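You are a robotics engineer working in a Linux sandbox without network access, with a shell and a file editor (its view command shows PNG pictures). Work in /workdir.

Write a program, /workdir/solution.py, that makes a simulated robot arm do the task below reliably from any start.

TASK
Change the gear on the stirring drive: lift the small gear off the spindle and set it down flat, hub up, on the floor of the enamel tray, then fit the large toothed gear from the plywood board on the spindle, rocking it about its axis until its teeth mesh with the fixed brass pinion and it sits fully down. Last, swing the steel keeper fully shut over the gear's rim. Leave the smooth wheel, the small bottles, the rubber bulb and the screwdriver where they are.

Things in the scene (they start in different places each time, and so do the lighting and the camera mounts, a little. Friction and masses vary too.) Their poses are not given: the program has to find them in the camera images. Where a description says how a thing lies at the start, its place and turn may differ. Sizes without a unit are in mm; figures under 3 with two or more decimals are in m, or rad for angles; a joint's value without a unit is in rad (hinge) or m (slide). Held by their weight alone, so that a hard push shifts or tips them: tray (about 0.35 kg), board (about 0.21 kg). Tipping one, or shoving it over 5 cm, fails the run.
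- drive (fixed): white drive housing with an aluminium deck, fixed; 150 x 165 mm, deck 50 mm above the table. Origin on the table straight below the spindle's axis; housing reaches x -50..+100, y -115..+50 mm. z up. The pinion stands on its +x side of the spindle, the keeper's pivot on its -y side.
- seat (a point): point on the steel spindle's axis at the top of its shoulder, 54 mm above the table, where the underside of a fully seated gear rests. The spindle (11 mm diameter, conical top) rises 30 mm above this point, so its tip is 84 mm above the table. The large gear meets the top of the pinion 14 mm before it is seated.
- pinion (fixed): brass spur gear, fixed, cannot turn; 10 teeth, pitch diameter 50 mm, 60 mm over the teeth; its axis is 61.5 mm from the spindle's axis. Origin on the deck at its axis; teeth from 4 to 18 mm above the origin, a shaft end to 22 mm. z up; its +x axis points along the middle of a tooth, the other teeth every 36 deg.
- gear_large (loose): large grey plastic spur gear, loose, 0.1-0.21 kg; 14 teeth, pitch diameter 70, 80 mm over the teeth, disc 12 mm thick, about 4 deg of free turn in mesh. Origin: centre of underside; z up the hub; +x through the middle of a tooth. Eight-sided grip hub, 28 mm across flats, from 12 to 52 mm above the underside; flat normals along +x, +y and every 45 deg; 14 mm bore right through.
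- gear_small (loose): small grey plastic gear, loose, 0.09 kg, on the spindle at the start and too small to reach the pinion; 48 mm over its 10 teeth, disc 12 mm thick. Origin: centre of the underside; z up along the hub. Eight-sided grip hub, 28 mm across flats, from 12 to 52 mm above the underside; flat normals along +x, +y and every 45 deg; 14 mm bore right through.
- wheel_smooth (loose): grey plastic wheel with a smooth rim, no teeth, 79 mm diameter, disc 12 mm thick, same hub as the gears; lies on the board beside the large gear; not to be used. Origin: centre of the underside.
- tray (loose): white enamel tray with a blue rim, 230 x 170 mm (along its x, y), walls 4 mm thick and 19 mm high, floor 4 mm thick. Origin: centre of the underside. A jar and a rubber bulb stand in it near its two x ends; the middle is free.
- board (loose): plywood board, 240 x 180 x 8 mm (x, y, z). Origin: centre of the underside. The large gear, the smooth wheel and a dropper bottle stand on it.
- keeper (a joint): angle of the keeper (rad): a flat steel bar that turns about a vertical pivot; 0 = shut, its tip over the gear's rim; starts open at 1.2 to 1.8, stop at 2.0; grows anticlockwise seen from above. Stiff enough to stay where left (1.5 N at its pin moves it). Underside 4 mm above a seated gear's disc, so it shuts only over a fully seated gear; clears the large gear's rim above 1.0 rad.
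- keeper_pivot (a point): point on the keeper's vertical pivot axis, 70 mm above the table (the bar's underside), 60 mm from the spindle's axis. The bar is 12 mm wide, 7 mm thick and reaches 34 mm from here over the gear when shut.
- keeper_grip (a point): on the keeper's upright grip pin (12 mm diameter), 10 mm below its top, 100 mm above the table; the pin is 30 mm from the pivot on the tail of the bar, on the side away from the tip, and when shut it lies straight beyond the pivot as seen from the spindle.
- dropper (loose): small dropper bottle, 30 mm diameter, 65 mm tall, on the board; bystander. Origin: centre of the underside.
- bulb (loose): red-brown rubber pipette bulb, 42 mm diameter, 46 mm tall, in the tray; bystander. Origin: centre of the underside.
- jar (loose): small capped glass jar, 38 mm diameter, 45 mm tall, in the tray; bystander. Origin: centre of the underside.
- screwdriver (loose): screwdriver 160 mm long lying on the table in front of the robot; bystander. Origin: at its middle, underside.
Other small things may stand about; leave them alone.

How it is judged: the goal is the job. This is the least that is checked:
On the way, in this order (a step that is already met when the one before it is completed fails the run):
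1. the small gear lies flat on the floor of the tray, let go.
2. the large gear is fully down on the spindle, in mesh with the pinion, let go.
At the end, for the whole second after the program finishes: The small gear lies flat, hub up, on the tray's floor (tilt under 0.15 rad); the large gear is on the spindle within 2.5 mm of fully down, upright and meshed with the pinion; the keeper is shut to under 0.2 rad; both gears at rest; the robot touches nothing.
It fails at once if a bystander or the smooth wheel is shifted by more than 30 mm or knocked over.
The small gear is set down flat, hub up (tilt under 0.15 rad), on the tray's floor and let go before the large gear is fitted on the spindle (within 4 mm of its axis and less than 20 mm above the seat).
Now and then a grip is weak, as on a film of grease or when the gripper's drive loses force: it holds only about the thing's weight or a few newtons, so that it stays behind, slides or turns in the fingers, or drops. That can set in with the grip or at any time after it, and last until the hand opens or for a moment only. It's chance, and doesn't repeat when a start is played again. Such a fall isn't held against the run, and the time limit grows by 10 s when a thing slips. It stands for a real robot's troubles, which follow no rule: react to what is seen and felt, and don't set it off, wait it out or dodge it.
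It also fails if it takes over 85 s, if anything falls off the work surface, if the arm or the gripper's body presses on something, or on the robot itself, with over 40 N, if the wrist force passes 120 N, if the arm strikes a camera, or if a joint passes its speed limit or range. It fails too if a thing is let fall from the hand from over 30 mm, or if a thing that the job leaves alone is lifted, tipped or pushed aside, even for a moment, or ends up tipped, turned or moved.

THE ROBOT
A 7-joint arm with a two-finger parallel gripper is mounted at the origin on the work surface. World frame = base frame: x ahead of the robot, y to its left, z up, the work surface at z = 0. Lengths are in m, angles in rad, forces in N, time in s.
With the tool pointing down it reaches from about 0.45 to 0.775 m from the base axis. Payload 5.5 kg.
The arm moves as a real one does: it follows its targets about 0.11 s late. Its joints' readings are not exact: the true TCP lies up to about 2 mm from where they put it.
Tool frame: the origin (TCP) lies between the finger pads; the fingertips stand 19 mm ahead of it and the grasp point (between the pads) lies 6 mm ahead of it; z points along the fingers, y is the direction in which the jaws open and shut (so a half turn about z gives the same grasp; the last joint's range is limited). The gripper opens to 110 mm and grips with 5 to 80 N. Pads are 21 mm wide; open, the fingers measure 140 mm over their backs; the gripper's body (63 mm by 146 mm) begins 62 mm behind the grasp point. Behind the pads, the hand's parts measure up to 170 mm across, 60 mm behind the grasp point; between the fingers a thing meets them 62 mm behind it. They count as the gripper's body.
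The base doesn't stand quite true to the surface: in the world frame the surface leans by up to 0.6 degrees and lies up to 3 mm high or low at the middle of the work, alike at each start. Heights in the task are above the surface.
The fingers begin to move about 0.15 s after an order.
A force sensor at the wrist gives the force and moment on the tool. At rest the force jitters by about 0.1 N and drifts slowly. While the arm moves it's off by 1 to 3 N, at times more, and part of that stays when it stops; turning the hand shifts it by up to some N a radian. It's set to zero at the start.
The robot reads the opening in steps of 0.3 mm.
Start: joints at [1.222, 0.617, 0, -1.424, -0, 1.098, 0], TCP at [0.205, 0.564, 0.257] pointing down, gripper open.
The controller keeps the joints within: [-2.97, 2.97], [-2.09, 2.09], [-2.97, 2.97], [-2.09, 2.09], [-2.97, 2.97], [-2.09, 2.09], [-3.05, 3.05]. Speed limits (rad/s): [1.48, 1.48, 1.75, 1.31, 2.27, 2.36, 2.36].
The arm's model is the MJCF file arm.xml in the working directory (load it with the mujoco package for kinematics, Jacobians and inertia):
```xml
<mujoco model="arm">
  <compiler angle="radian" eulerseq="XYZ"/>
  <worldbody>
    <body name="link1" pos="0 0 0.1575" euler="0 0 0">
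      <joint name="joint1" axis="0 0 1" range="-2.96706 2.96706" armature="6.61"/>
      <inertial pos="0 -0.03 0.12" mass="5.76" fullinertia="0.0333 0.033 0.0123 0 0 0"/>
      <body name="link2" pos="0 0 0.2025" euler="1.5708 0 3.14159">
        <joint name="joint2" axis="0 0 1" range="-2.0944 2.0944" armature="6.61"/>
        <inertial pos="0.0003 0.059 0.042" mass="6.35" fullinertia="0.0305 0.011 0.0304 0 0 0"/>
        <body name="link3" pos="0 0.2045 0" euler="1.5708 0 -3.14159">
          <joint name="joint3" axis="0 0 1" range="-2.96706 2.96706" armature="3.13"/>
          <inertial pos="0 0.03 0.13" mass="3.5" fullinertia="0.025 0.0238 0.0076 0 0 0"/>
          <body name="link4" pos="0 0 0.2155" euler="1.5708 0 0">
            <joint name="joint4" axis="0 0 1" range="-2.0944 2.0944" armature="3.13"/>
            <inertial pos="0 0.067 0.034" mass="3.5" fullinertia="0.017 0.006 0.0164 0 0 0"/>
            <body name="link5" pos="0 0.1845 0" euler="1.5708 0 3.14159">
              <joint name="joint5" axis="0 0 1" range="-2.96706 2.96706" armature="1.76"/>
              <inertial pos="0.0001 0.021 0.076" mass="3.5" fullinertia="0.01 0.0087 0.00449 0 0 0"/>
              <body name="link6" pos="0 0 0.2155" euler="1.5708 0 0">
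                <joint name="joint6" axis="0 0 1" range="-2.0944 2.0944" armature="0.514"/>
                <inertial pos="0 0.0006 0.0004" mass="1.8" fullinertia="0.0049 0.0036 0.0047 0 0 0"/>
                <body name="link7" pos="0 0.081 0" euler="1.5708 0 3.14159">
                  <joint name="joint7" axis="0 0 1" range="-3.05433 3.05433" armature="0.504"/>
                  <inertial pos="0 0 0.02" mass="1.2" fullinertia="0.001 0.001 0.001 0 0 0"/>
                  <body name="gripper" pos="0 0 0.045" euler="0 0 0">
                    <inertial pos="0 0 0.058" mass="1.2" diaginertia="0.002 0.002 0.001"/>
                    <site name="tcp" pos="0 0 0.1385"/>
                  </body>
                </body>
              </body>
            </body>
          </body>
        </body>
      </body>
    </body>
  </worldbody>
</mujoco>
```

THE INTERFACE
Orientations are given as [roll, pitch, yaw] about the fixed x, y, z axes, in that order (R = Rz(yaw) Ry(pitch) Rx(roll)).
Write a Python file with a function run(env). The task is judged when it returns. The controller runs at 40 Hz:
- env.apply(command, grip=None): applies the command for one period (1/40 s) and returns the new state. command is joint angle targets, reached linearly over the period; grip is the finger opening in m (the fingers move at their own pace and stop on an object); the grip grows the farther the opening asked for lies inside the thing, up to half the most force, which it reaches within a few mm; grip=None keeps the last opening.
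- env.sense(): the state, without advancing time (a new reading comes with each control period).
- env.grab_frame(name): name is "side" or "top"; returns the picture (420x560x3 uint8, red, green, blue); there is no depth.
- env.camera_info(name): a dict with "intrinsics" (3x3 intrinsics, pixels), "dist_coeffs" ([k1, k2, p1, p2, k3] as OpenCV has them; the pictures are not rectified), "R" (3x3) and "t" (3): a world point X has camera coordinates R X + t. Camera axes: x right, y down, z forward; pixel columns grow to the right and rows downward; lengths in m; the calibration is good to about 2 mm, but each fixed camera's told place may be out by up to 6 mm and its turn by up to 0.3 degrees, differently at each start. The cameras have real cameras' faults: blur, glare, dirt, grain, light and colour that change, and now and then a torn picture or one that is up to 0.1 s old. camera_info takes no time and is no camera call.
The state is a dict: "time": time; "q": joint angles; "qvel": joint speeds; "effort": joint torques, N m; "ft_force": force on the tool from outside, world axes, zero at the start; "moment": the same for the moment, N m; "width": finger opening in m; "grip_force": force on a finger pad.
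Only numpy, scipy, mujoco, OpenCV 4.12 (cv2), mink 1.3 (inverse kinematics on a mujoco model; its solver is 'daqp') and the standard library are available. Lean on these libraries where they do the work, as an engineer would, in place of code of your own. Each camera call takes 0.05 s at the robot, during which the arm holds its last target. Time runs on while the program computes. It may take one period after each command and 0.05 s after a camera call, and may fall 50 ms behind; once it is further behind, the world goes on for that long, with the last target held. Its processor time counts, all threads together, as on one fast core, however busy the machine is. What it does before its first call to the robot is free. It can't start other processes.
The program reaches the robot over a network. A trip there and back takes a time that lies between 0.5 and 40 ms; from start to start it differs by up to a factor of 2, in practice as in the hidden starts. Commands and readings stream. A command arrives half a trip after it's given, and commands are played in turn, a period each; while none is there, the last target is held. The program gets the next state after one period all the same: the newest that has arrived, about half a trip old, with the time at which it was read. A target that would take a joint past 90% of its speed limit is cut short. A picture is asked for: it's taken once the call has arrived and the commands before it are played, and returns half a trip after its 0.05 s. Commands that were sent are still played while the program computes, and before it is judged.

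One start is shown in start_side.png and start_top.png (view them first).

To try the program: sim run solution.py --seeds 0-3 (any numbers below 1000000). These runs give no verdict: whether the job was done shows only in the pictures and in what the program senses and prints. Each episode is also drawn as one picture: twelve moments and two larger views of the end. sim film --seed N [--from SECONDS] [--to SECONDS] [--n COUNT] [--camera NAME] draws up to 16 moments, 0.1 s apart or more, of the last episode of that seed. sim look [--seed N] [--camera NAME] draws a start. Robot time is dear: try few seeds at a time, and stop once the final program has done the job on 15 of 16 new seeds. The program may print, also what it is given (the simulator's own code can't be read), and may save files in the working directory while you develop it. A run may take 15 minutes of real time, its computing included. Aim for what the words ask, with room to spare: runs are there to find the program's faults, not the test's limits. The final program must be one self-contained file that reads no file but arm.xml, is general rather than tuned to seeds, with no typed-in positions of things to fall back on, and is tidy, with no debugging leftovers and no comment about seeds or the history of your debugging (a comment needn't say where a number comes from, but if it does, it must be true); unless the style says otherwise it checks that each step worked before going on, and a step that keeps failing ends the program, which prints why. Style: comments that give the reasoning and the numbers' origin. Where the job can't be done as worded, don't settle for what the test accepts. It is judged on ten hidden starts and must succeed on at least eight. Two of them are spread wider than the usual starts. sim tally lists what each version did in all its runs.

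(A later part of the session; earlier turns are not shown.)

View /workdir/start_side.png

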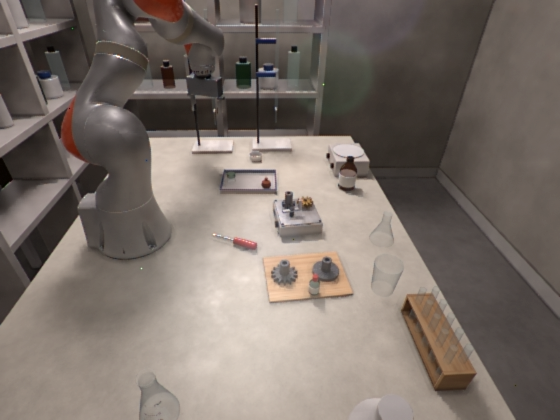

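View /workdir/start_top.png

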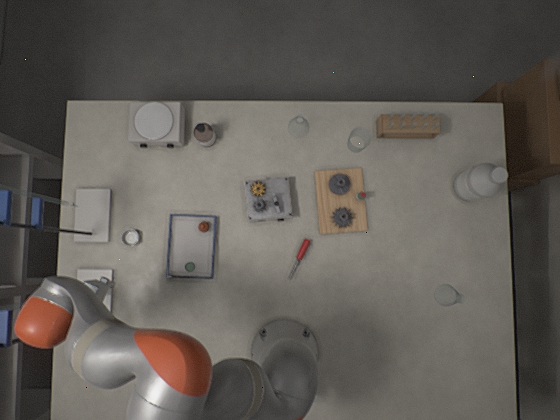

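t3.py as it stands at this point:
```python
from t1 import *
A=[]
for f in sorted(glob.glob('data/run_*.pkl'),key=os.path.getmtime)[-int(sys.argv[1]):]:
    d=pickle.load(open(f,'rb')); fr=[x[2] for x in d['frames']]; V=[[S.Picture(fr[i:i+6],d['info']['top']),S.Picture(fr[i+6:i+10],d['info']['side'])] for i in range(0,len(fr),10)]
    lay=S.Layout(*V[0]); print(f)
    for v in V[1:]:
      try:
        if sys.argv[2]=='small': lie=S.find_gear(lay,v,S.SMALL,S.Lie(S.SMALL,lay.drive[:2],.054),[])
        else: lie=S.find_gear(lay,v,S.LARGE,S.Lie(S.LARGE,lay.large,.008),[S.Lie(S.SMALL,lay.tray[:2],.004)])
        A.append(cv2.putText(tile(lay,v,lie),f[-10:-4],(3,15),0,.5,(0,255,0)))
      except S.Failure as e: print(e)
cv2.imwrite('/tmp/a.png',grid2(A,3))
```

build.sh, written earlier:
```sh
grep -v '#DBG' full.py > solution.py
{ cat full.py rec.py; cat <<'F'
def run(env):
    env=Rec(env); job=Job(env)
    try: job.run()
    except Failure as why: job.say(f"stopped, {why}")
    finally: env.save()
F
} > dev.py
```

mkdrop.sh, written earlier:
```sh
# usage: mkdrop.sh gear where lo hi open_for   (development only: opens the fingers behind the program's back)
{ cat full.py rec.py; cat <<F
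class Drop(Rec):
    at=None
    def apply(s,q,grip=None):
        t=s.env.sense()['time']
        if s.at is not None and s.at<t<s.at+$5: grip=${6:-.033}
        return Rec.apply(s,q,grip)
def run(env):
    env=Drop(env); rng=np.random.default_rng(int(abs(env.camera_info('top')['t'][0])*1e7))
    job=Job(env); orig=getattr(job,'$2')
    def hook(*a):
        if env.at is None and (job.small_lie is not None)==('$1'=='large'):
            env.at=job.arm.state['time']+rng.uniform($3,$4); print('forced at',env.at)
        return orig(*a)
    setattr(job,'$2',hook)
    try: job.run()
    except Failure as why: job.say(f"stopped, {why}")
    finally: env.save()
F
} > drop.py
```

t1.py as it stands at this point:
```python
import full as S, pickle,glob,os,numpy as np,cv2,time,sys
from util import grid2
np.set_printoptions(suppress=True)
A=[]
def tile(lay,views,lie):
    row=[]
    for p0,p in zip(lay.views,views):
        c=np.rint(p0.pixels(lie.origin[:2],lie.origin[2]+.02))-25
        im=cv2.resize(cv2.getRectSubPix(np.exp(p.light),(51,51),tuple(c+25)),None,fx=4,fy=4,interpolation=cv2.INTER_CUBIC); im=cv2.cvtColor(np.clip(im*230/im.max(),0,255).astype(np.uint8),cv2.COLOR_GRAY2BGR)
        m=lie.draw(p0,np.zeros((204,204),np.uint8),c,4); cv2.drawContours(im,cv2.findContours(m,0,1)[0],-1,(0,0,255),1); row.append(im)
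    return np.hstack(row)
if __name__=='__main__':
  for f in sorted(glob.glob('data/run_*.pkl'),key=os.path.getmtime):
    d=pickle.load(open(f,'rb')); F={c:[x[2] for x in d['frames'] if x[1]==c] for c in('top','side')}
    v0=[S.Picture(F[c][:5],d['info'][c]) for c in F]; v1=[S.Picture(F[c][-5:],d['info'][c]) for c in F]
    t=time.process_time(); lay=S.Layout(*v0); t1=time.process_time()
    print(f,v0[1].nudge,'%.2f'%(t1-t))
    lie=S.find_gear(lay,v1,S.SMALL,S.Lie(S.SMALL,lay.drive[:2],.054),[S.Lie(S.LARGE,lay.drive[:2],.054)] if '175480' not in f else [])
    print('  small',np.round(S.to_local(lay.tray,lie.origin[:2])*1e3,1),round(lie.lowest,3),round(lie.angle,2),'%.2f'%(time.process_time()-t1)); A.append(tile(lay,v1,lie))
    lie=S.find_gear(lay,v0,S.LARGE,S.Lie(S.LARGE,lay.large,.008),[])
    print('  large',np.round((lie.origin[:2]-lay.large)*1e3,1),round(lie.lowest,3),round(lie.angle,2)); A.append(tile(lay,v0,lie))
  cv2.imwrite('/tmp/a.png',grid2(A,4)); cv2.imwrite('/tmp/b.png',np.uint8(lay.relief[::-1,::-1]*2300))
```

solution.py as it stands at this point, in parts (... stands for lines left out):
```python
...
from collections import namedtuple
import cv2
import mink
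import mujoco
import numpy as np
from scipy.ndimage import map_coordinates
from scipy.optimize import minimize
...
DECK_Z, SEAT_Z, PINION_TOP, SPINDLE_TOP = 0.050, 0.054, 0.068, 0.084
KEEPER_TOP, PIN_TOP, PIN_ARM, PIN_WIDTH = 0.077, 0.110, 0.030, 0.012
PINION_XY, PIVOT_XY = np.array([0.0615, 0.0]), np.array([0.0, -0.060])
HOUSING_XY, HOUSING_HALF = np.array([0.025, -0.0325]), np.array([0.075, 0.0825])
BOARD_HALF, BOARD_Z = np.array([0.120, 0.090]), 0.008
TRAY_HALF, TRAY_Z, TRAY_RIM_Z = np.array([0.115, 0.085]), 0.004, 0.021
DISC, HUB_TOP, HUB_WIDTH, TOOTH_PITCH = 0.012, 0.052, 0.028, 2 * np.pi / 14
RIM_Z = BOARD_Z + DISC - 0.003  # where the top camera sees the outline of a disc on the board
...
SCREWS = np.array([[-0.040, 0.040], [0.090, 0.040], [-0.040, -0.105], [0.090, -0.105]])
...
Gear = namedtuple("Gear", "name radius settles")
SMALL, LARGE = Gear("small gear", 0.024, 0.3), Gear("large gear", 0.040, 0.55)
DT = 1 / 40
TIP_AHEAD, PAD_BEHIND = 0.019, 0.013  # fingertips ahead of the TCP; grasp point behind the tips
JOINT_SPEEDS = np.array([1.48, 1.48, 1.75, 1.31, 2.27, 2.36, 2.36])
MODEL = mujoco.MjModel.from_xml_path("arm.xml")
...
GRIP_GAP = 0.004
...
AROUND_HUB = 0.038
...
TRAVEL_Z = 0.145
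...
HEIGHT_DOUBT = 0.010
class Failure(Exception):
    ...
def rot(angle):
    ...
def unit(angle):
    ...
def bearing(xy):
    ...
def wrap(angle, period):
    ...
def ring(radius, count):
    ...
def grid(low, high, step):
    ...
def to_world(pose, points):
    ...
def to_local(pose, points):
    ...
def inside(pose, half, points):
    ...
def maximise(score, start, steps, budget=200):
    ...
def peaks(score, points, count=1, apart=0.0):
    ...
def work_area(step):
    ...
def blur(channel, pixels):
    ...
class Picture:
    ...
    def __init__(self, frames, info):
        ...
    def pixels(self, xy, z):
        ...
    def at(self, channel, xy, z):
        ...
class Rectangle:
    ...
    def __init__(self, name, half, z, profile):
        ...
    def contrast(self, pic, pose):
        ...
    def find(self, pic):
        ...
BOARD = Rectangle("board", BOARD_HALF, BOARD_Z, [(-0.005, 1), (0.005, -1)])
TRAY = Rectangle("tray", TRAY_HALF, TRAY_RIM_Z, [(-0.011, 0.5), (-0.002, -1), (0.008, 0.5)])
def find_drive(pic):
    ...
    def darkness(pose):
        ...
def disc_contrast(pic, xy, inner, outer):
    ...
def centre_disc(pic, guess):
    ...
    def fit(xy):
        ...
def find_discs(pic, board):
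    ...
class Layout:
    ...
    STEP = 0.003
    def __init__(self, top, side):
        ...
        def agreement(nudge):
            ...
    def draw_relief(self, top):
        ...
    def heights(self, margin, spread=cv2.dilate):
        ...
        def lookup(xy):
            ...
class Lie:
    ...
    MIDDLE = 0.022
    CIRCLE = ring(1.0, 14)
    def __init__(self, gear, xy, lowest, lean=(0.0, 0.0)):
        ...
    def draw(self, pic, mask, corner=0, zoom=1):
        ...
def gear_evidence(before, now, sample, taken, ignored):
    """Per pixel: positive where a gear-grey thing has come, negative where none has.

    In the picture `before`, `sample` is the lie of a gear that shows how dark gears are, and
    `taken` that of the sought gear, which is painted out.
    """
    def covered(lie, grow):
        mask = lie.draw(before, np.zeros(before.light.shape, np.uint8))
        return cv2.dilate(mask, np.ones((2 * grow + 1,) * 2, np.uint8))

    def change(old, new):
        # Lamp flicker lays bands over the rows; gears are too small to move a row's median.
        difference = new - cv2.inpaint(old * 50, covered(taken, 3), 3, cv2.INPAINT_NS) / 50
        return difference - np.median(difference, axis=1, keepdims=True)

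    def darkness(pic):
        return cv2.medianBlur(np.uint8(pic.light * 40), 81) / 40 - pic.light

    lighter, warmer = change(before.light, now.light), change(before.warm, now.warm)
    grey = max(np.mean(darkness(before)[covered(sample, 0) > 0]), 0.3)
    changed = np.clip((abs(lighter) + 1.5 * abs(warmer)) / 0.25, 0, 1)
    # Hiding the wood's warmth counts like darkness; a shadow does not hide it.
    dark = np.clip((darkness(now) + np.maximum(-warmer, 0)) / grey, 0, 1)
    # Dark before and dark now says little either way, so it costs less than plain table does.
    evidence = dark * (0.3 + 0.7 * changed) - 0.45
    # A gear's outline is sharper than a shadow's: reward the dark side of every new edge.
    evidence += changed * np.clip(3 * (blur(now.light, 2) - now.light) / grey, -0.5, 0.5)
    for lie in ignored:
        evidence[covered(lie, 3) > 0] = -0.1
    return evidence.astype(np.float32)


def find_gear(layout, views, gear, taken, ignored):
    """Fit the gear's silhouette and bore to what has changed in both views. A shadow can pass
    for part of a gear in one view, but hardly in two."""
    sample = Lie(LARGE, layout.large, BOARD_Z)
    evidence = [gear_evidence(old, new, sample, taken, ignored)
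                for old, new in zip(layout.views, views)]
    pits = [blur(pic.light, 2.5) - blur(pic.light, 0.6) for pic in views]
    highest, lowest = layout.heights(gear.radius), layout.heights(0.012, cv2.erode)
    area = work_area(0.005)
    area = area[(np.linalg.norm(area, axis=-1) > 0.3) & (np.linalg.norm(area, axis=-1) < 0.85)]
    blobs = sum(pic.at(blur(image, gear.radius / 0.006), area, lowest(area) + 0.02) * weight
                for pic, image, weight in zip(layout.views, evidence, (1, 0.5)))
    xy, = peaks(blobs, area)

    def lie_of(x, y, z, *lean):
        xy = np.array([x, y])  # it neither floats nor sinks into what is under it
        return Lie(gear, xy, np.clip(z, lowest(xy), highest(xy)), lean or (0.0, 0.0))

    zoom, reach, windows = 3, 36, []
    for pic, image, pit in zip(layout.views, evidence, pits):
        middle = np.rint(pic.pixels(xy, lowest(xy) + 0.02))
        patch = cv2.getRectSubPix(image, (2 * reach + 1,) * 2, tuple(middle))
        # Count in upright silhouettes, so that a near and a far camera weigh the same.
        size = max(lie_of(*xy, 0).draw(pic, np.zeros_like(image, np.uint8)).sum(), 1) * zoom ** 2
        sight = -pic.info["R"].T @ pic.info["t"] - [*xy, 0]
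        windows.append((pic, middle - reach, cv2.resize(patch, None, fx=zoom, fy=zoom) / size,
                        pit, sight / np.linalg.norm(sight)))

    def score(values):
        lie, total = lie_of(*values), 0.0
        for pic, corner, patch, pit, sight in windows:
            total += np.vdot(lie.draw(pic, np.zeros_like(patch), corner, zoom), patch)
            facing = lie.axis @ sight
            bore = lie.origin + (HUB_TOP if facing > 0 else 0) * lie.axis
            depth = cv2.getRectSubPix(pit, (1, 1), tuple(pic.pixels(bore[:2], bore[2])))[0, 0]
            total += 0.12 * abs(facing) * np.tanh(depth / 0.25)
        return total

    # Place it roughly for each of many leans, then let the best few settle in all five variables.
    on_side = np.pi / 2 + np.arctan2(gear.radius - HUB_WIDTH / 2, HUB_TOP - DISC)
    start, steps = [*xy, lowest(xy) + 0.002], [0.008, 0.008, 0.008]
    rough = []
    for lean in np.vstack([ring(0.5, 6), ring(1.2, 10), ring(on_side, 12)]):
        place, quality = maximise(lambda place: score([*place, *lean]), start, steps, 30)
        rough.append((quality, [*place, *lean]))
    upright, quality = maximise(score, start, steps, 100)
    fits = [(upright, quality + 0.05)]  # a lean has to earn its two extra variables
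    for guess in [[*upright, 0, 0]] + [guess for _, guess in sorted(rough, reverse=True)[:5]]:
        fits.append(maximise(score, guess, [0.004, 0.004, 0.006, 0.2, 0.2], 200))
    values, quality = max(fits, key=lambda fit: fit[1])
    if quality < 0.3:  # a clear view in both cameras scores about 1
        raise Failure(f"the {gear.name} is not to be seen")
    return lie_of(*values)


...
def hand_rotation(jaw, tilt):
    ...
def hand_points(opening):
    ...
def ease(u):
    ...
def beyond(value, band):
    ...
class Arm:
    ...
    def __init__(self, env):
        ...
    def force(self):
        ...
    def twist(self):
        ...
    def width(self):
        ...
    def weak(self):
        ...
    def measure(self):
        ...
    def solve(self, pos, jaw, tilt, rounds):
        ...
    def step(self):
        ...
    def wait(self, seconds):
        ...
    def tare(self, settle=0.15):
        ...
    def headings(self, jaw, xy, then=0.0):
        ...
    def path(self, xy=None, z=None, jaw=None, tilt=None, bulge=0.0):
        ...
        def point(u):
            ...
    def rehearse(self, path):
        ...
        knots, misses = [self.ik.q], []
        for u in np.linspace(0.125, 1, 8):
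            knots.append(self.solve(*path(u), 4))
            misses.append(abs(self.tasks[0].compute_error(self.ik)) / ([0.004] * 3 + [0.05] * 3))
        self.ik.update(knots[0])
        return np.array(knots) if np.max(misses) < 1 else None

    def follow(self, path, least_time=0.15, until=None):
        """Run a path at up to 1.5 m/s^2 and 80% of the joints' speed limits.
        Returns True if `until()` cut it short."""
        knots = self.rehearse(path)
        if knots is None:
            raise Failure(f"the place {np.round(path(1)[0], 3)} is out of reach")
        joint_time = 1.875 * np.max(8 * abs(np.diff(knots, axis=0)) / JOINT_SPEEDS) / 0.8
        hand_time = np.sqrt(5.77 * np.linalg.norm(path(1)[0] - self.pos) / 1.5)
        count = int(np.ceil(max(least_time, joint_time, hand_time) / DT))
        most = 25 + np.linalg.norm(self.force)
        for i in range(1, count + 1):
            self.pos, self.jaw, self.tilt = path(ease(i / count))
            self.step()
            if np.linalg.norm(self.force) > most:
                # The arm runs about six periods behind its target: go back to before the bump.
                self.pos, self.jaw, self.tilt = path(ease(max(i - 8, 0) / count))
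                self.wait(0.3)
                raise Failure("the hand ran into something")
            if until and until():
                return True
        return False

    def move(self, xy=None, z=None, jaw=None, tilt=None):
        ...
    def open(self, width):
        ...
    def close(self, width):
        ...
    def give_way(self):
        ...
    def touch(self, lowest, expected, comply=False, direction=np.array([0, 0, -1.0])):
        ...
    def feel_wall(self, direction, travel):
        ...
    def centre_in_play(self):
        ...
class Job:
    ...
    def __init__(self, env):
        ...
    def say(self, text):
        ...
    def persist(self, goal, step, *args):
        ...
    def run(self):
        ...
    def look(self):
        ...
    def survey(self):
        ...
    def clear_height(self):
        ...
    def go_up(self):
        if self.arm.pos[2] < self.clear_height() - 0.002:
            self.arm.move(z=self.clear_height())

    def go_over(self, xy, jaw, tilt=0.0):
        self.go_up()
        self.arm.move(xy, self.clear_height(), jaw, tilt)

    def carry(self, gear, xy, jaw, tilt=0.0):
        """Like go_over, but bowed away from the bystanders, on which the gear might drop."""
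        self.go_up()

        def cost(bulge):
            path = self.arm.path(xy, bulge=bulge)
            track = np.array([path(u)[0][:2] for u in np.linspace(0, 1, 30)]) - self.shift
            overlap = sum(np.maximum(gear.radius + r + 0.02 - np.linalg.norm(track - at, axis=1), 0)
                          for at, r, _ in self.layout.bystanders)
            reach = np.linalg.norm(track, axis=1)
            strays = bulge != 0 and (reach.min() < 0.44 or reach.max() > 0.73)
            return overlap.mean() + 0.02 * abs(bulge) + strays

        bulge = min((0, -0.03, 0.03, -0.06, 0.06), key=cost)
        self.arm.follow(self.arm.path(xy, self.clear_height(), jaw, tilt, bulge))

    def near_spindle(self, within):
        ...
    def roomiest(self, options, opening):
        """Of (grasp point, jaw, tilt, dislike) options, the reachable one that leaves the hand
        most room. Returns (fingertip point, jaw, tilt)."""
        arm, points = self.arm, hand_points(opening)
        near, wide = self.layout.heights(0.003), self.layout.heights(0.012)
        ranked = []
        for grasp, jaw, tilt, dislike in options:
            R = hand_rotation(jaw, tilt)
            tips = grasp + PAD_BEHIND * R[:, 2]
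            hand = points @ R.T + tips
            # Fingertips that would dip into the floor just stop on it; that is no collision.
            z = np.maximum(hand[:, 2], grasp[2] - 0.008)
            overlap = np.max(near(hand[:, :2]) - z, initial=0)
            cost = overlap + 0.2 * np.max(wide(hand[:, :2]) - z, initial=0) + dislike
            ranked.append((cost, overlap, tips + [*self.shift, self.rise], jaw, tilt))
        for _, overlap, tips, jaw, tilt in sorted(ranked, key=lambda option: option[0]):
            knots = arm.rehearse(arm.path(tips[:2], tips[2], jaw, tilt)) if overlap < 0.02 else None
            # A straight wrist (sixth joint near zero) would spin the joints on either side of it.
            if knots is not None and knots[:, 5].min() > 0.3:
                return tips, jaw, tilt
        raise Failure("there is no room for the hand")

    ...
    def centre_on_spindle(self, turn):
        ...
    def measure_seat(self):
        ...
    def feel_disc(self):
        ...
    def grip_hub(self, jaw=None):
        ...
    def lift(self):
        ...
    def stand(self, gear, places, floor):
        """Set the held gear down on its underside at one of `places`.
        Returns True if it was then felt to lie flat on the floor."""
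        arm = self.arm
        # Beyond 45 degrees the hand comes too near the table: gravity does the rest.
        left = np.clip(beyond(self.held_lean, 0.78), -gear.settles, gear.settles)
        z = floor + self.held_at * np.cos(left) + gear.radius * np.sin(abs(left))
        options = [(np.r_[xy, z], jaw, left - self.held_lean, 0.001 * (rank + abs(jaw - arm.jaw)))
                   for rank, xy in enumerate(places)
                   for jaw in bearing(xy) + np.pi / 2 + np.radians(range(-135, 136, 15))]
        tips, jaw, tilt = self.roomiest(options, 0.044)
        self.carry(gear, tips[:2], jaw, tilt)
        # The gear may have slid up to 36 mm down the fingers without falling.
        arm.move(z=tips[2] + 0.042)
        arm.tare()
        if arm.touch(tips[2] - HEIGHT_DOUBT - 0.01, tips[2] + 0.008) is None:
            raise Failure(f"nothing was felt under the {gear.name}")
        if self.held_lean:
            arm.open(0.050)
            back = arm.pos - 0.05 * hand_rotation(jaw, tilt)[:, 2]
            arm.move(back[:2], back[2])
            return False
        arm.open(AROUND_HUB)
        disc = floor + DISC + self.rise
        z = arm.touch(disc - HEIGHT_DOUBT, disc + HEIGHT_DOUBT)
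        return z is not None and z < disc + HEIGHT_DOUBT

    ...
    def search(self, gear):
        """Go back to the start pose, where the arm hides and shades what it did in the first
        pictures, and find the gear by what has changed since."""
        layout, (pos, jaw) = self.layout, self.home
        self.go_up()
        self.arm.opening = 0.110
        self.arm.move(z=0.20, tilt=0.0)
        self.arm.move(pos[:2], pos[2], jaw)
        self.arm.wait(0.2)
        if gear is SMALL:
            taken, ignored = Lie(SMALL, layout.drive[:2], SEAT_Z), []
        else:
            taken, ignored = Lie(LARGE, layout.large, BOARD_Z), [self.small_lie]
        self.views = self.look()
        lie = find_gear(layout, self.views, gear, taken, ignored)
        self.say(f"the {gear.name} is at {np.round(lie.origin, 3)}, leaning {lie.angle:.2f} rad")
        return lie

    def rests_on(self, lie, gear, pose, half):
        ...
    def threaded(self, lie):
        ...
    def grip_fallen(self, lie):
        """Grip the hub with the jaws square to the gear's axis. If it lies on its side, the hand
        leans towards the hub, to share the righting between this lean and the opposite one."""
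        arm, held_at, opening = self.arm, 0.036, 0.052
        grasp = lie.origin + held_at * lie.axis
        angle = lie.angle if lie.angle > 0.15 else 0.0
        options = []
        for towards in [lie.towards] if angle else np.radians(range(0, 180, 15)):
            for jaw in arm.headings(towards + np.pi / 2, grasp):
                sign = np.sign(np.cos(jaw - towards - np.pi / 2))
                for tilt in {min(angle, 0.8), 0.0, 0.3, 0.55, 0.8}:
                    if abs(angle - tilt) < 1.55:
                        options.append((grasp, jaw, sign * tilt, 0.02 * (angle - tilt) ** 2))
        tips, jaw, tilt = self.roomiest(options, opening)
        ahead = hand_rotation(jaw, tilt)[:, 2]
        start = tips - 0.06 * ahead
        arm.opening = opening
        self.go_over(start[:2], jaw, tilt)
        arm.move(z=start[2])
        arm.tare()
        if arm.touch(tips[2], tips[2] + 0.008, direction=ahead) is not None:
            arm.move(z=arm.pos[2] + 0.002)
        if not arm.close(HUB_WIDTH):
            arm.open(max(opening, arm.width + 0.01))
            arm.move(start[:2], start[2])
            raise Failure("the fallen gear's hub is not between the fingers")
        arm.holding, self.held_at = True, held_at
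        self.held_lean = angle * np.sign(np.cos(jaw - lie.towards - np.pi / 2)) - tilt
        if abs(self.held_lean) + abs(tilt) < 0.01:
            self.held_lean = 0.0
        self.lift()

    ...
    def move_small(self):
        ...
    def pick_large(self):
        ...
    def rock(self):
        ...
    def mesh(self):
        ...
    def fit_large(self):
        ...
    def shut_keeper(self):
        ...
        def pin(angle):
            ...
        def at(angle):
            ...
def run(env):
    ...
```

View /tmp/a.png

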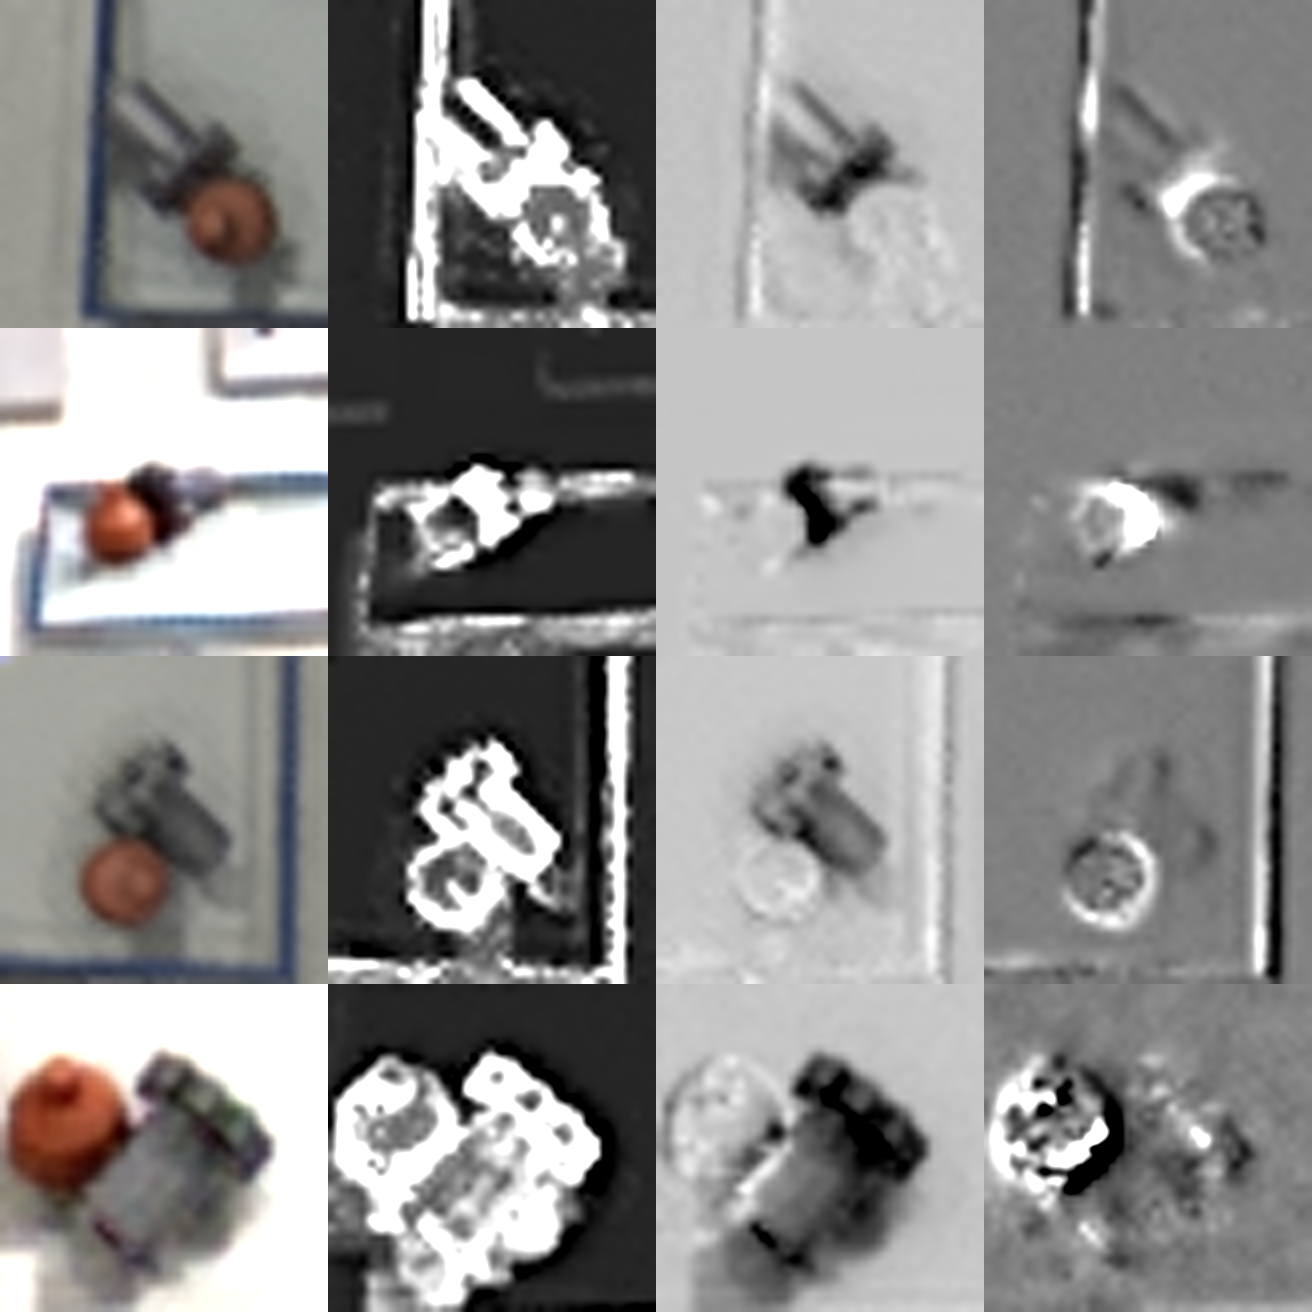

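```bash
cd /workdir; cat > ed3.py <<'E'
s=open('full.py').read()
def rep(a,b):
    global s
    assert s.count(a)==1,(s.count(a),a); s=s.replace(a,b)
a=s.index("    def darkness(pic):\n        return cv2.medianBlur"); b=s.index("    for lie in ignored:")
s=s[:a]+'''    def against_table(channel):
        return channel - (cv2.medianBlur(np.uint8(np.clip(channel * 30 + 60, 0, 255)), 81) / 30 - 2)

    lighter, warmer = change(before.light, now.light), change(before.warm, now.warm)
    shade = max(-np.mean(against_table(before.light)[covered(sample, 0) > 0]), 0.3)
    changed = np.clip((abs(lighter) + 1.5 * abs(warmer)) / 0.25, 0, 1)
    # Hiding the wood's warmth counts like darkness; a shadow does not hide it.
    dark = np.clip((np.maximum(-warmer, 0) - against_table(now.light)) / (0.8 * shade), 0, 1)
    # A fall may jog the tray, whose blue rim and red bulb then change too; gears have no colour.
    tint = blur(now.warm - np.median(now.at(now.warm, work_area(0.03), 0.0)), 0.7)
    grey = np.clip((0.55 - abs(tint)) / 0.25, 0, 1)
    # A gear's outline is sharper than a shadow's: reward the dark side of every new edge.
    edge = np.clip(2 * (blur(now.light, 2) - now.light) / shade, -0.25, 0.25)
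    # Dark before and dark now says little either way, so it costs less than plain table does.
    evidence = 0.25 * dark + grey * changed * (0.25 + 0.5 * dark + edge) - 0.45
'''+s[b:]
rep('''    upright, quality = maximise(score, start, steps, 100)
    fits = [(upright, quality + 0.05)]  # a lean has to earn its two extra variables
    for guess in [[*upright, 0, 0]] + [guess for _, guess in sorted(rough, reverse=True)[:5]]:
        fits.append(maximise(score, guess, [0.004, 0.004, 0.006, 0.2, 0.2], 200))
''','''    upright, quality = maximise(score, start, steps, 100)
    # Upright and on its side are the only ways to rest unpropped; other leans must fit better.
    fits = [(upright, quality + 0.08)]
    for guess in [[*upright, 0, 0]] + [guess for _, guess in sorted(rough, reverse=True)[:6]]:
        fits.append(maximise(score, guess, [0.004, 0.004, 0.006, 0.2, 0.2], 200))
        if np.hypot(*fits[-1][0][3:]) > 1.4:
            values, quality = maximise(lambda v: score([*v[:2], 0, *on_side * unit(v[2])]),
                                       [*guess[:2], bearing(guess[3:])], [0.004, 0.004, 0.2], 80)
            fits.append(([*values[:2], 0, *on_side * unit(values[2])], quality + 0.08))
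''')
rep('''        if self.arm.pos[2] < self.clear_height() - 0.002:
            self.arm.move(z=self.clear_height())

    def go_over(self, xy, jaw, tilt=0.0):
        self.go_up()
        self.arm.move(xy, self.clear_height(), jaw, tilt)

    def carry(self, gear, xy, jaw, tilt=0.0):
        """Like go_over, but bowed away from the bystanders, on which the gear might drop."""
''','''        if self.arm.pos[2] < self.clear_height() - 0.002 or self.arm.tilt:
            self.arm.move(z=self.clear_height(), tilt=0.0)

    def go_over(self, xy, jaw):
        self.go_up()
        self.arm.move(xy, self.clear_height(), jaw)

    def carry(self, gear, xy, jaw):
        """Like go_over, but bowed away from the bystanders, on which the gear might drop."""
''')
rep("self.arm.path(xy, self.clear_height(), jaw, tilt, bulge))","self.arm.path(xy, self.clear_height(), jaw, bulge=bulge))")
rep("self.carry(gear, tips[:2], jaw, tilt)","self.carry(gear, tips[:2], jaw)")
rep("arm.move(z=tips[2] + 0.042)","arm.move(z=tips[2] + 0.042, tilt=tilt)")
rep('''        self.go_over(start[:2], jaw, tilt)
        arm.move(z=start[2])''','''        self.go_over(start[:2], jaw)
        arm.move(z=start[2], tilt=tilt)''')
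rep('''        if abs(self.held_lean) + abs(tilt) < 0.01:
            self.held_lean = 0.0
        self.lift()
''','''        arm.move(z=arm.pos[2] + 0.025)
        self.go_up()
''')
rep('''        self.arm.move(z=0.20, tilt=0.0)
        self.arm.move(pos[:2], pos[2], jaw)''','''        self.arm.move(z=0.20)  # over the glassware on the way
        self.arm.move(pos[:2], pos[2], jaw)''')
rep('''        """Run a path at up to 1.5 m/s^2 and 80% of the joints' speed limits.
        Returns True if `until()` cut it short."""''','''        """Run a path at up to 80% of the joints' speed limits and 1.5 m/s^2, or 1 m/s^2 with a
        gear in the hand. Returns True if `until()` cut it short."""''')
rep("hand_time = np.sqrt(5.77 * np.linalg.norm(path(1)[0] - self.pos) / 1.5)","accel = 1.0 if self.holding else 1.5\n        hand_time = np.sqrt(5.77 * np.linalg.norm(path(1)[0] - self.pos) / accel)")
rep('''            knots = arm.rehearse(arm.path(tips[:2], tips[2], jaw, tilt)) if overlap < 0.02 else None
            # A straight wrist (sixth joint near zero) would spin the joints on either side of it.
            if knots is not None and knots[:, 5].min() > 0.3:
                self.say(f"hand: overlap {overlap:.3f} jaw {jaw:.2f} tilt {tilt:.2f} q {np.round(knots[-1],2)}") #DBG
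''','''            if overlap < 0.02 and all(arm.reaches(end, jaw, tilt) for end in (
                    tips, tips + (0, 0, 0.045), tips - 0.06 * hand_rotation(jaw, tilt)[:, 2])):
                self.say(f"hand: overlap {overlap:.3f} jaw {jaw:.2f} tilt {tilt:.2f}") #DBG
''')
rep('''    def follow(self, path,''','''    def reaches(self, pos, jaw, tilt):
        knots = self.rehearse(self.path(pos[:2], pos[2], jaw, tilt))
        # A straight wrist (sixth joint near zero) would spin the joints on either side of it.
        return knots is not None and (knots[-1, 5] > 0.3 or not tilt)

    def follow(self, path,''')
open('full.py','w').write(s)
E
python ed3.py; sh build.sh; sed -i "s/        if s.at is not None and s.at<t/        if t>84 and not hasattr(s,'sv'): s.sv=1; s.save()\n&/" mkdrop.sh
export OMP_NUM_THREADS=1 OPENBLAS_NUM_THREADS=1; python t3.py 5 small; mv /tmp/a.png /tmp/c.png; sed -i "s/key=os.path.getmtime):/key=os.path.getmtime)[:11]:/" t1.py; python t1.py | grep -v ^fits | paste - - -
```

View /tmp/c.png

```text
data/run_175480.pkl
data/run_211785.pkl
data/run_191860.pkl
fits [(0.66, 0), (0.7, 0.7), (0.98, 1.89), (1.05, 1.82), (0.97, 1.03), (0.93, 1.94), (1.04, 1.82), (0.97, 1.04), (0.98, 1.89), (1.04, 1.82), (0.92, 2.0), (1.05, 1.82)] [0.372 0.477 0.    1.049 1.482]
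fits [(0.67, 0), (0.7, 0.74), (0.98, 1.9), (1.05, 1.82), (0.98, 1.04), (0.94, 1.95), (1.05, 1.82), (0.97, 1.06), (0.98, 1.92), (1.05, 1.82), (0.98, 1.94), (1.05, 1.82)] [0.372 0.477 0.    1.048 1.483]
fits [(0.67, 0), (0.7, 0.7), (0.98, 1.93), (1.05, 1.82), (0.98, 1.07), (0.94, 1.96), (1.05, 1.82), (0.98, 1.03), (0.98, 1.88), (1.05, 1.82), (0.98, 1.03)] [0.372 0.476 0.    1.112 1.435]
data/run_193776.pkl
fits [(1.34, 0), (1.27, 0.1), (1.27, 0.08), (1.27, 0.09), (1.02, 1.8), (1.1, 1.82), (1.01, 1.59), (1.08, 1.82), (1.0, 1.81), (1.09, 1.82), (1.01, 0.66)] [ 0.356 -0.379  0.012]
data/run_002212.pkl
fits [(1.21, 0), (1.15, 0.18), (1.28, 1.77), (1.35, 1.82), (1.28, 1.74), (1.35, 1.82), (1.19, 0.67), (1.11, 0.42), (1.1, 1.58), (1.13, 1.82), (1.19, 0.68)] [ 0.382 -0.396  0.    -1.204 -1.36 ]
fits [(1.2, 0), (1.15, 0.18), (1.28, 1.76), (1.35, 1.82), (1.28, 1.75), (1.36, 1.82), (1.19, 0.67), (1.11, 1.58), (1.14, 1.82), (1.19, 0.61), (1.11, 1.6), (1.13, 1.82)] [ 0.382 -0.396  0.    -1.203 -1.36 ]
fits [(1.2, 0), (1.13, 0.06), (1.28, 1.77), (1.36, 1.82), (1.28, 1.74), (1.35, 1.82), (1.19, 0.69), (1.11, 0.45), (1.11, 1.57), (1.12, 1.82), (1.19, 0.62)] [ 0.382 -0.396  0.    -1.213 -1.351]
data/run_142545.pkl [ 0.5 -1.5] 0.69	  small [-0.6 -1.5] 0.004 0.0 0.51	  large [ 0.1 -3.6] 0.008 0.0
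data/run_030648.pkl [-1.5  2. ] 0.67	  small [ 1.2 -0.3] 0.004 0.0 0.49	  large [ 0.7 -2.3] 0.008 0.0
data/run_138463.pkl [ 1.  -1.5] 0.66	  small [1.3 0.4] 0.004 0.0 0.48	  large [ 0.4 -3. ] 0.008 0.0
data/run_101213.pkl [0.  2.5] 0.69	  small [-0.9  1.4] 0.004 0.0 0.56	  large [ 0.6 -0.6] 0.008 0.0
data/run_032952.pkl [0.  0.5] 0.65	  small [-0.8  2. ] 0.004 0.0 0.49	  large [-0.3  0.8] 0.008 0.0
data/run_069106.pkl [1. 1.] 0.69	  small [-1.4 -1.6] 0.004 0.0 0.50	  large [1.  3.5] 0.008 0.0
data/run_035728.pkl [-1.  1.] 0.69	  small [-1.6 -1.9] 0.004 0.0 0.45	  large [0.7 3.3] 0.008 0.0
data/run_198278.pkl [-1.5  0. ] 0.64	  small [0.8 2.2] 0.004 0.0 0.48	  large [ 1.1 -1. ] 0.008 0.0
data/run_298564.pkl [0.  1.5] 0.64	  small [ 0.7 -9.7] 0.004 0.0 0.50	  large [ 0.2 -1.3] 0.008 0.0
data/run_141114.pkl [-3.5  1.5] 0.66	  small [-1.6  0.2] 0.004 0.0 0.49	  large [-0.  1.] 0.008 0.0
data/run_045896.pkl [-1.   1.5] 0.63	  small [88.5 36.2] 0.011 1.49 0.47	  large [-1.9  1.1] 0.008 0.0
```

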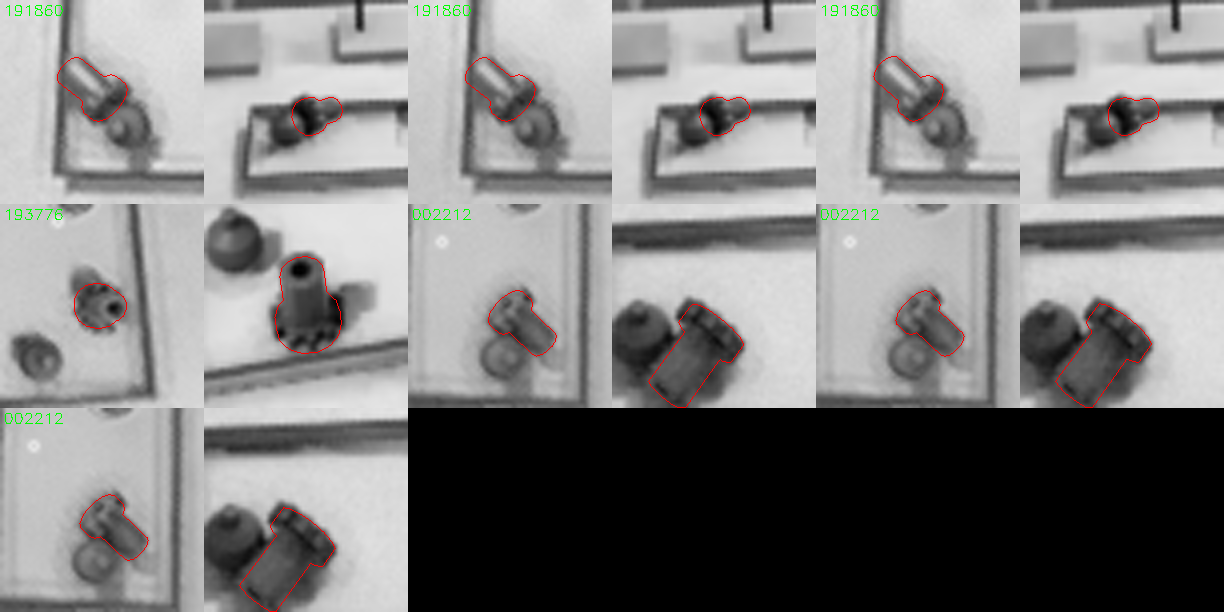

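```bash
cd /workdir; sh mkdrop.sh small carry 0.15 0.8 0.25; sim run drop.py --seeds 22-25 | grep -v 'drawn\|done: [sf]e\|nudge\|shift\|^    fits'; python t3.py 4 small >/dev/null; mv /tmp/a.png /tmp/c.png
sh mkdrop.sh large carry 0.1 1.2 0.25; sim run drop.py --seeds 26-29 | grep -v 'drawn\|done: [sf]e\|nudge\|shift\|^    fits' | awk '!($1+0>0 && $1+0<30)'; python t3.py 4 large > /dev/null
```

View /tmp/c.png

View /tmp/a.png

```text
seed 22: ran (91.1 s, 2.1 s of it while the program computed)
  peaks (forces smoothed over 0.04 s; joint_speed as a share of its limit): {'wrist_N': 29.96, 'joint_speed': 0.81}
  printed:
     15.6 s  disc -0.046968367088562335
     16.3 s  gripped True 0.0288 40.0
     17.0 s  hand: overlap 0.000 jaw 1.85 tilt 0.00
    forced at 17.652803617890015
     18.2 s  small gear into the tray: the gear slipped out of the fingers
     19.9 s  the small gear is at [0.489 0.337 0.01 ], leaning 0.49 rad
     19.9 s  hand: overlap 0.000 jaw 1.24 tilt 0.49
     26.2 s  stopped short 4.6
     27.2 s  width 0.019008
     28.1 s  small gear into the tray: the fallen gear's hub is not between the fingers
     30.8 s  the small gear is at [0.493 0.324 0.026], leaning 1.82 rad
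     30.8 s  hand: overlap 0.000 jaw 2.96 tilt 0.55
     37.9 s  stopped short 1.1
     40.6 s  hand: overlap 0.000 jaw 3.16 tilt -0.97
     46.6 s  floor 5.9
     51.9 s  the small gear is at [0.407 0.404 0.004], leaning 0.00 rad
     51.9 s  done: small gear into the tray
     61.5 s  gripped True 0.0277 39.9
     67.2 s  fit 23.634939248839164 [-0.1 -0. ] 0.181
     75.1 s  disc 9.316021984857107
     77.3 s  gripped True 0.0288 40.0
     77.7 s  fit 9.216189856991283 [0. 0.] 0.181
     78.3 s  fit 9.17711579362343 [-0. -0.] 0.208
     78.7 s  fit 9.155385362076482 [-0.  -0.2] 0.212
     82.4 s  disc 0.13066072823197938
     82.4 s  done: large gear onto the spindle
    log data/run_191860.pkl
     88.8 s  stop -0.181
     89.7 s  done: shut the keeper
    log data/run_191860.pkl
seed 23: ran (74.47 s, 1.59 s of it while the program computed)
  peaks (forces smoothed over 0.04 s; joint_speed as a share of its limit): {'wrist_N': 36.67, 'joint_speed': 0.79}
  printed:
     12.9 s  feel the spindle's y: the spindle can't be felt through the grip
     19.1 s  disc -0.0897841358785123
     19.9 s  gripped True 0.0277 39.9
     20.6 s  hand: overlap 0.000 jaw 1.18 tilt 0.00
    forced at 21.14613988557779
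     21.7 s  small gear into the tray: the gear slipped out of the fingers
     25.3 s  the small gear is at [ 0.48  -0.343  0.03 ], leaning 1.82 rad
     25.3 s  hand: overlap 0.017 jaw -0.37 tilt 0.80
     34.0 s  stopped short 2.1
     36.6 s  hand: overlap 0.000 jaw -0.39 tilt -0.78
     40.9 s  floor 5.2
     46.4 s  the small gear is at [ 0.507 -0.379  0.004], leaning 0.00 rad
     46.4 s  done: small gear into the tray
     55.1 s  gripped True 0.0282 40.0
     63.4 s  fit 0.06099485387688064 [0. 0.] 2.673
     66.3 s  disc -0.08961118602028584
     66.3 s  done: large gear onto the spindle
     72.1 s  stop -0.075
     73.1 s  done: shut the keeper
    log data/run_079957.pkl
seed 24: ran (65.42 s, 1.01 s of it while the program computed)
  peaks (forces smoothed over 0.04 s; joint_speed as a share of its limit): {'wrist_N': 29.22, 'joint_speed': 0.79}
  printed:
     16.1 s  disc -0.03075124377981131
     16.9 s  gripped True 0.0288 40.0
     17.5 s  hand: overlap 0.000 jaw 1.51 tilt 0.00
    forced at 18.31249578183684
     18.8 s  small gear into the tray: the gear slipped out of the fingers
     22.2 s  the small gear is at [ 0.444 -0.121  0.   ], leaning 0.00 rad
     22.2 s  hand: overlap 0.000 jaw 1.57 tilt 0.00
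     31.6 s  hand: overlap 0.000 jaw 1.51 tilt 0.00
     36.6 s  floor -6.8
     37.0 s  flat 4.314079701160919
     37.0 s  done: small gear into the tray
     45.7 s  gripped True 0.0285 40.0
     52.4 s  fit 15.165065499253602 [0. 0.] 3.151
     54.3 s  fit 1.7496097200174892 [0. 0.] 3.189
     57.4 s  disc 0.1352687147568865
     57.4 s  done: large gear onto the spindle
     63.1 s  stop -0.063
     64.1 s  done: shut the keeper
    log data/run_152584.pkl
seed 25: ran (65.49 s, 1.94 s of it while the program computed)
  peaks (forces smoothed over 0.04 s; joint_speed as a share of its limit): {'wrist_N': 29.09, 'joint_speed': 0.79}
  printed:
     15.7 s  disc 0.15892567881466146
     16.5 s  gripped True 0.0285 40.0
     17.1 s  hand: overlap 0.000 jaw 1.47 tilt 0.00
    forced at 17.58174056931277
     18.1 s  small gear into the tray: the gear slipped out of the fingers
     20.1 s  the small gear is at [0.476 0.26  0.03 ], leaning 1.82 rad
     20.1 s  hand: overlap 0.008 jaw 2.47 tilt 0.80
     29.0 s  stopped short 8.7
     30.1 s  width 0.043824
     31.2 s  small gear into the tray: the fallen gear's hub is not between the fingers
     37.1 s  the small gear is at [0.478 0.258 0.03 ], leaning 1.82 rad
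     37.1 s  hand: overlap 0.008 jaw 2.54 tilt 0.80
     45.7 s  stopped short 8.0
     46.7 s  width 0.04488
     47.7 s  small gear into the tray: the fallen gear's hub is not between the fingers
     53.1 s  the small gear is at [0.477 0.259 0.03 ], leaning 1.82 rad
     53.1 s  hand: overlap 0.008 jaw 2.50 tilt 0.80
     62.0 s  stopped short 6.6
     63.1 s  width 0.044352
     64.1 s  small gear into the tray: the fallen gear's hub is not between the fingers
     64.1 s  stopped, gave up on: small gear into the tray
    log data/run_107117.pkl
4 run
seed 26: ran (81.2 s, 1.09 s of it while the program computed)
  peaks (forces smoothed over 0.04 s; joint_speed as a share of its limit): {'wrist_N': 29.82, 'joint_speed': 0.79}
  printed:
     31.6 s  gripped True 0.0290 40.0
    forced at 33.13428871584925
     33.6 s  large gear onto the spindle: the gear slipped out of the fingers
     35.8 s  the large gear is at [0.447 0.249 0.006], leaning 0.17 rad
     35.8 s  hand: overlap 0.000 jaw 2.58 tilt -0.17
     44.0 s  hand: overlap 0.000 jaw 2.62 tilt 0.00
     48.6 s  floor 10.2
     50.8 s  flat -2.593604781945532
     59.5 s  gripped True 0.0288 40.0
     66.5 s  fit 14.03999969070839 [0. 0.] 0.255
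     70.0 s  fit 0.2659766570801275 [0.  0.1] 0.138
     73.0 s  disc 0.07724942827133652
     73.0 s  done: large gear onto the spindle
     78.8 s  stop -0.069
     79.8 s  done: shut the keeper
    log data/run_018051.pkl
seed 27: ran (64.12 s, 1.07 s of it while the program computed)
  peaks (forces smoothed over 0.04 s; joint_speed as a share of its limit): {'wrist_N': 39.12, 'joint_speed': 0.79}
  printed:
     31.2 s  gripped True 0.0290 40.0
    forced at 32.23452823285262
     32.8 s  large gear onto the spindle: the gear slipped out of the fingers
     34.8 s  the large gear is at [0.531 0.31  0.008], leaning 0.00 rad
     43.4 s  gripped True 0.0288 40.0
     49.8 s  fit 13.541968054636728 [ 0. -0.] 2.923
     53.2 s  fit 0.14680679194974122 [0.  0.2] 2.781
     56.0 s  disc -0.0010734830035857845
     56.0 s  done: large gear onto the spindle
     61.8 s  stop -0.069
     62.8 s  done: shut the keeper
    log data/run_001498.pkl
seed 28: ran (89.82 s, 1.18 s of it while the program computed)
  peaks (forces smoothed over 0.04 s; joint_speed as a share of its limit): {'wrist_N': 32.55, 'joint_speed': 0.79}
  printed:
     35.9 s  gripped True 0.0288 40.0
    forced at 37.75751262308728
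     38.3 s  large gear onto the spindle: the gear slipped out of the fingers
     45.3 s  disc None
     48.4 s  the large gear is at [0.52  0.231 0.005], leaning 0.00 rad
     48.4 s  hand: overlap 0.000 jaw 1.57 tilt 0.00
     56.7 s  hand: overlap 0.000 jaw 1.63 tilt 0.00
     60.6 s  floor 4.2
     62.3 s  flat -0.6912583073361879
     70.0 s  gripped True 0.0282 40.0
     76.5 s  fit 13.743402166224078 [ 0. -0.] 2.584
     78.7 s  fit 0.20694832618098347 [0. 0.] 2.693
     81.5 s  disc 0.06193805099710681
     81.5 s  done: large gear onto the spindle
    log data/run_141725.pkl
     87.5 s  stop -0.088
     88.4 s  done: shut the keeper
    log data/run_141725.pkl
seed 29: ran (88.28 s, 1.21 s of it while the program computed)
  peaks (forces smoothed over 0.04 s; joint_speed as a share of its limit): {'wrist_N': 22.7, 'joint_speed': 0.79}
  printed:
     31.3 s  gripped True 0.0282 40.0
    forced at 33.02021959544763
     33.5 s  large gear onto the spindle: the gear slipped out of the fingers
     40.5 s  disc None
     43.9 s  the large gear is at [0.483 0.    0.   ], leaning 0.00 rad
     43.9 s  hand: overlap 0.000 jaw 1.57 tilt 0.00
     52.8 s  hand: overlap 0.000 jaw 1.65 tilt 0.00
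     57.6 s  floor 3.3
     58.8 s  flat 3.9597051149363147
     67.4 s  gripped True 0.0282 40.0
     73.9 s  fit 13.519412353235394 [ 0. -0.] 2.861
     77.1 s  fit 0.29500329838270944 [0.  0.1] 2.793
     80.0 s  disc 0.06237762599226038
     80.0 s  done: large gear onto the spindle
    log data/run_299230.pkl
     85.9 s  stop -0.088
     86.9 s  done: shut the keeper
    log data/run_299230.pkl
```

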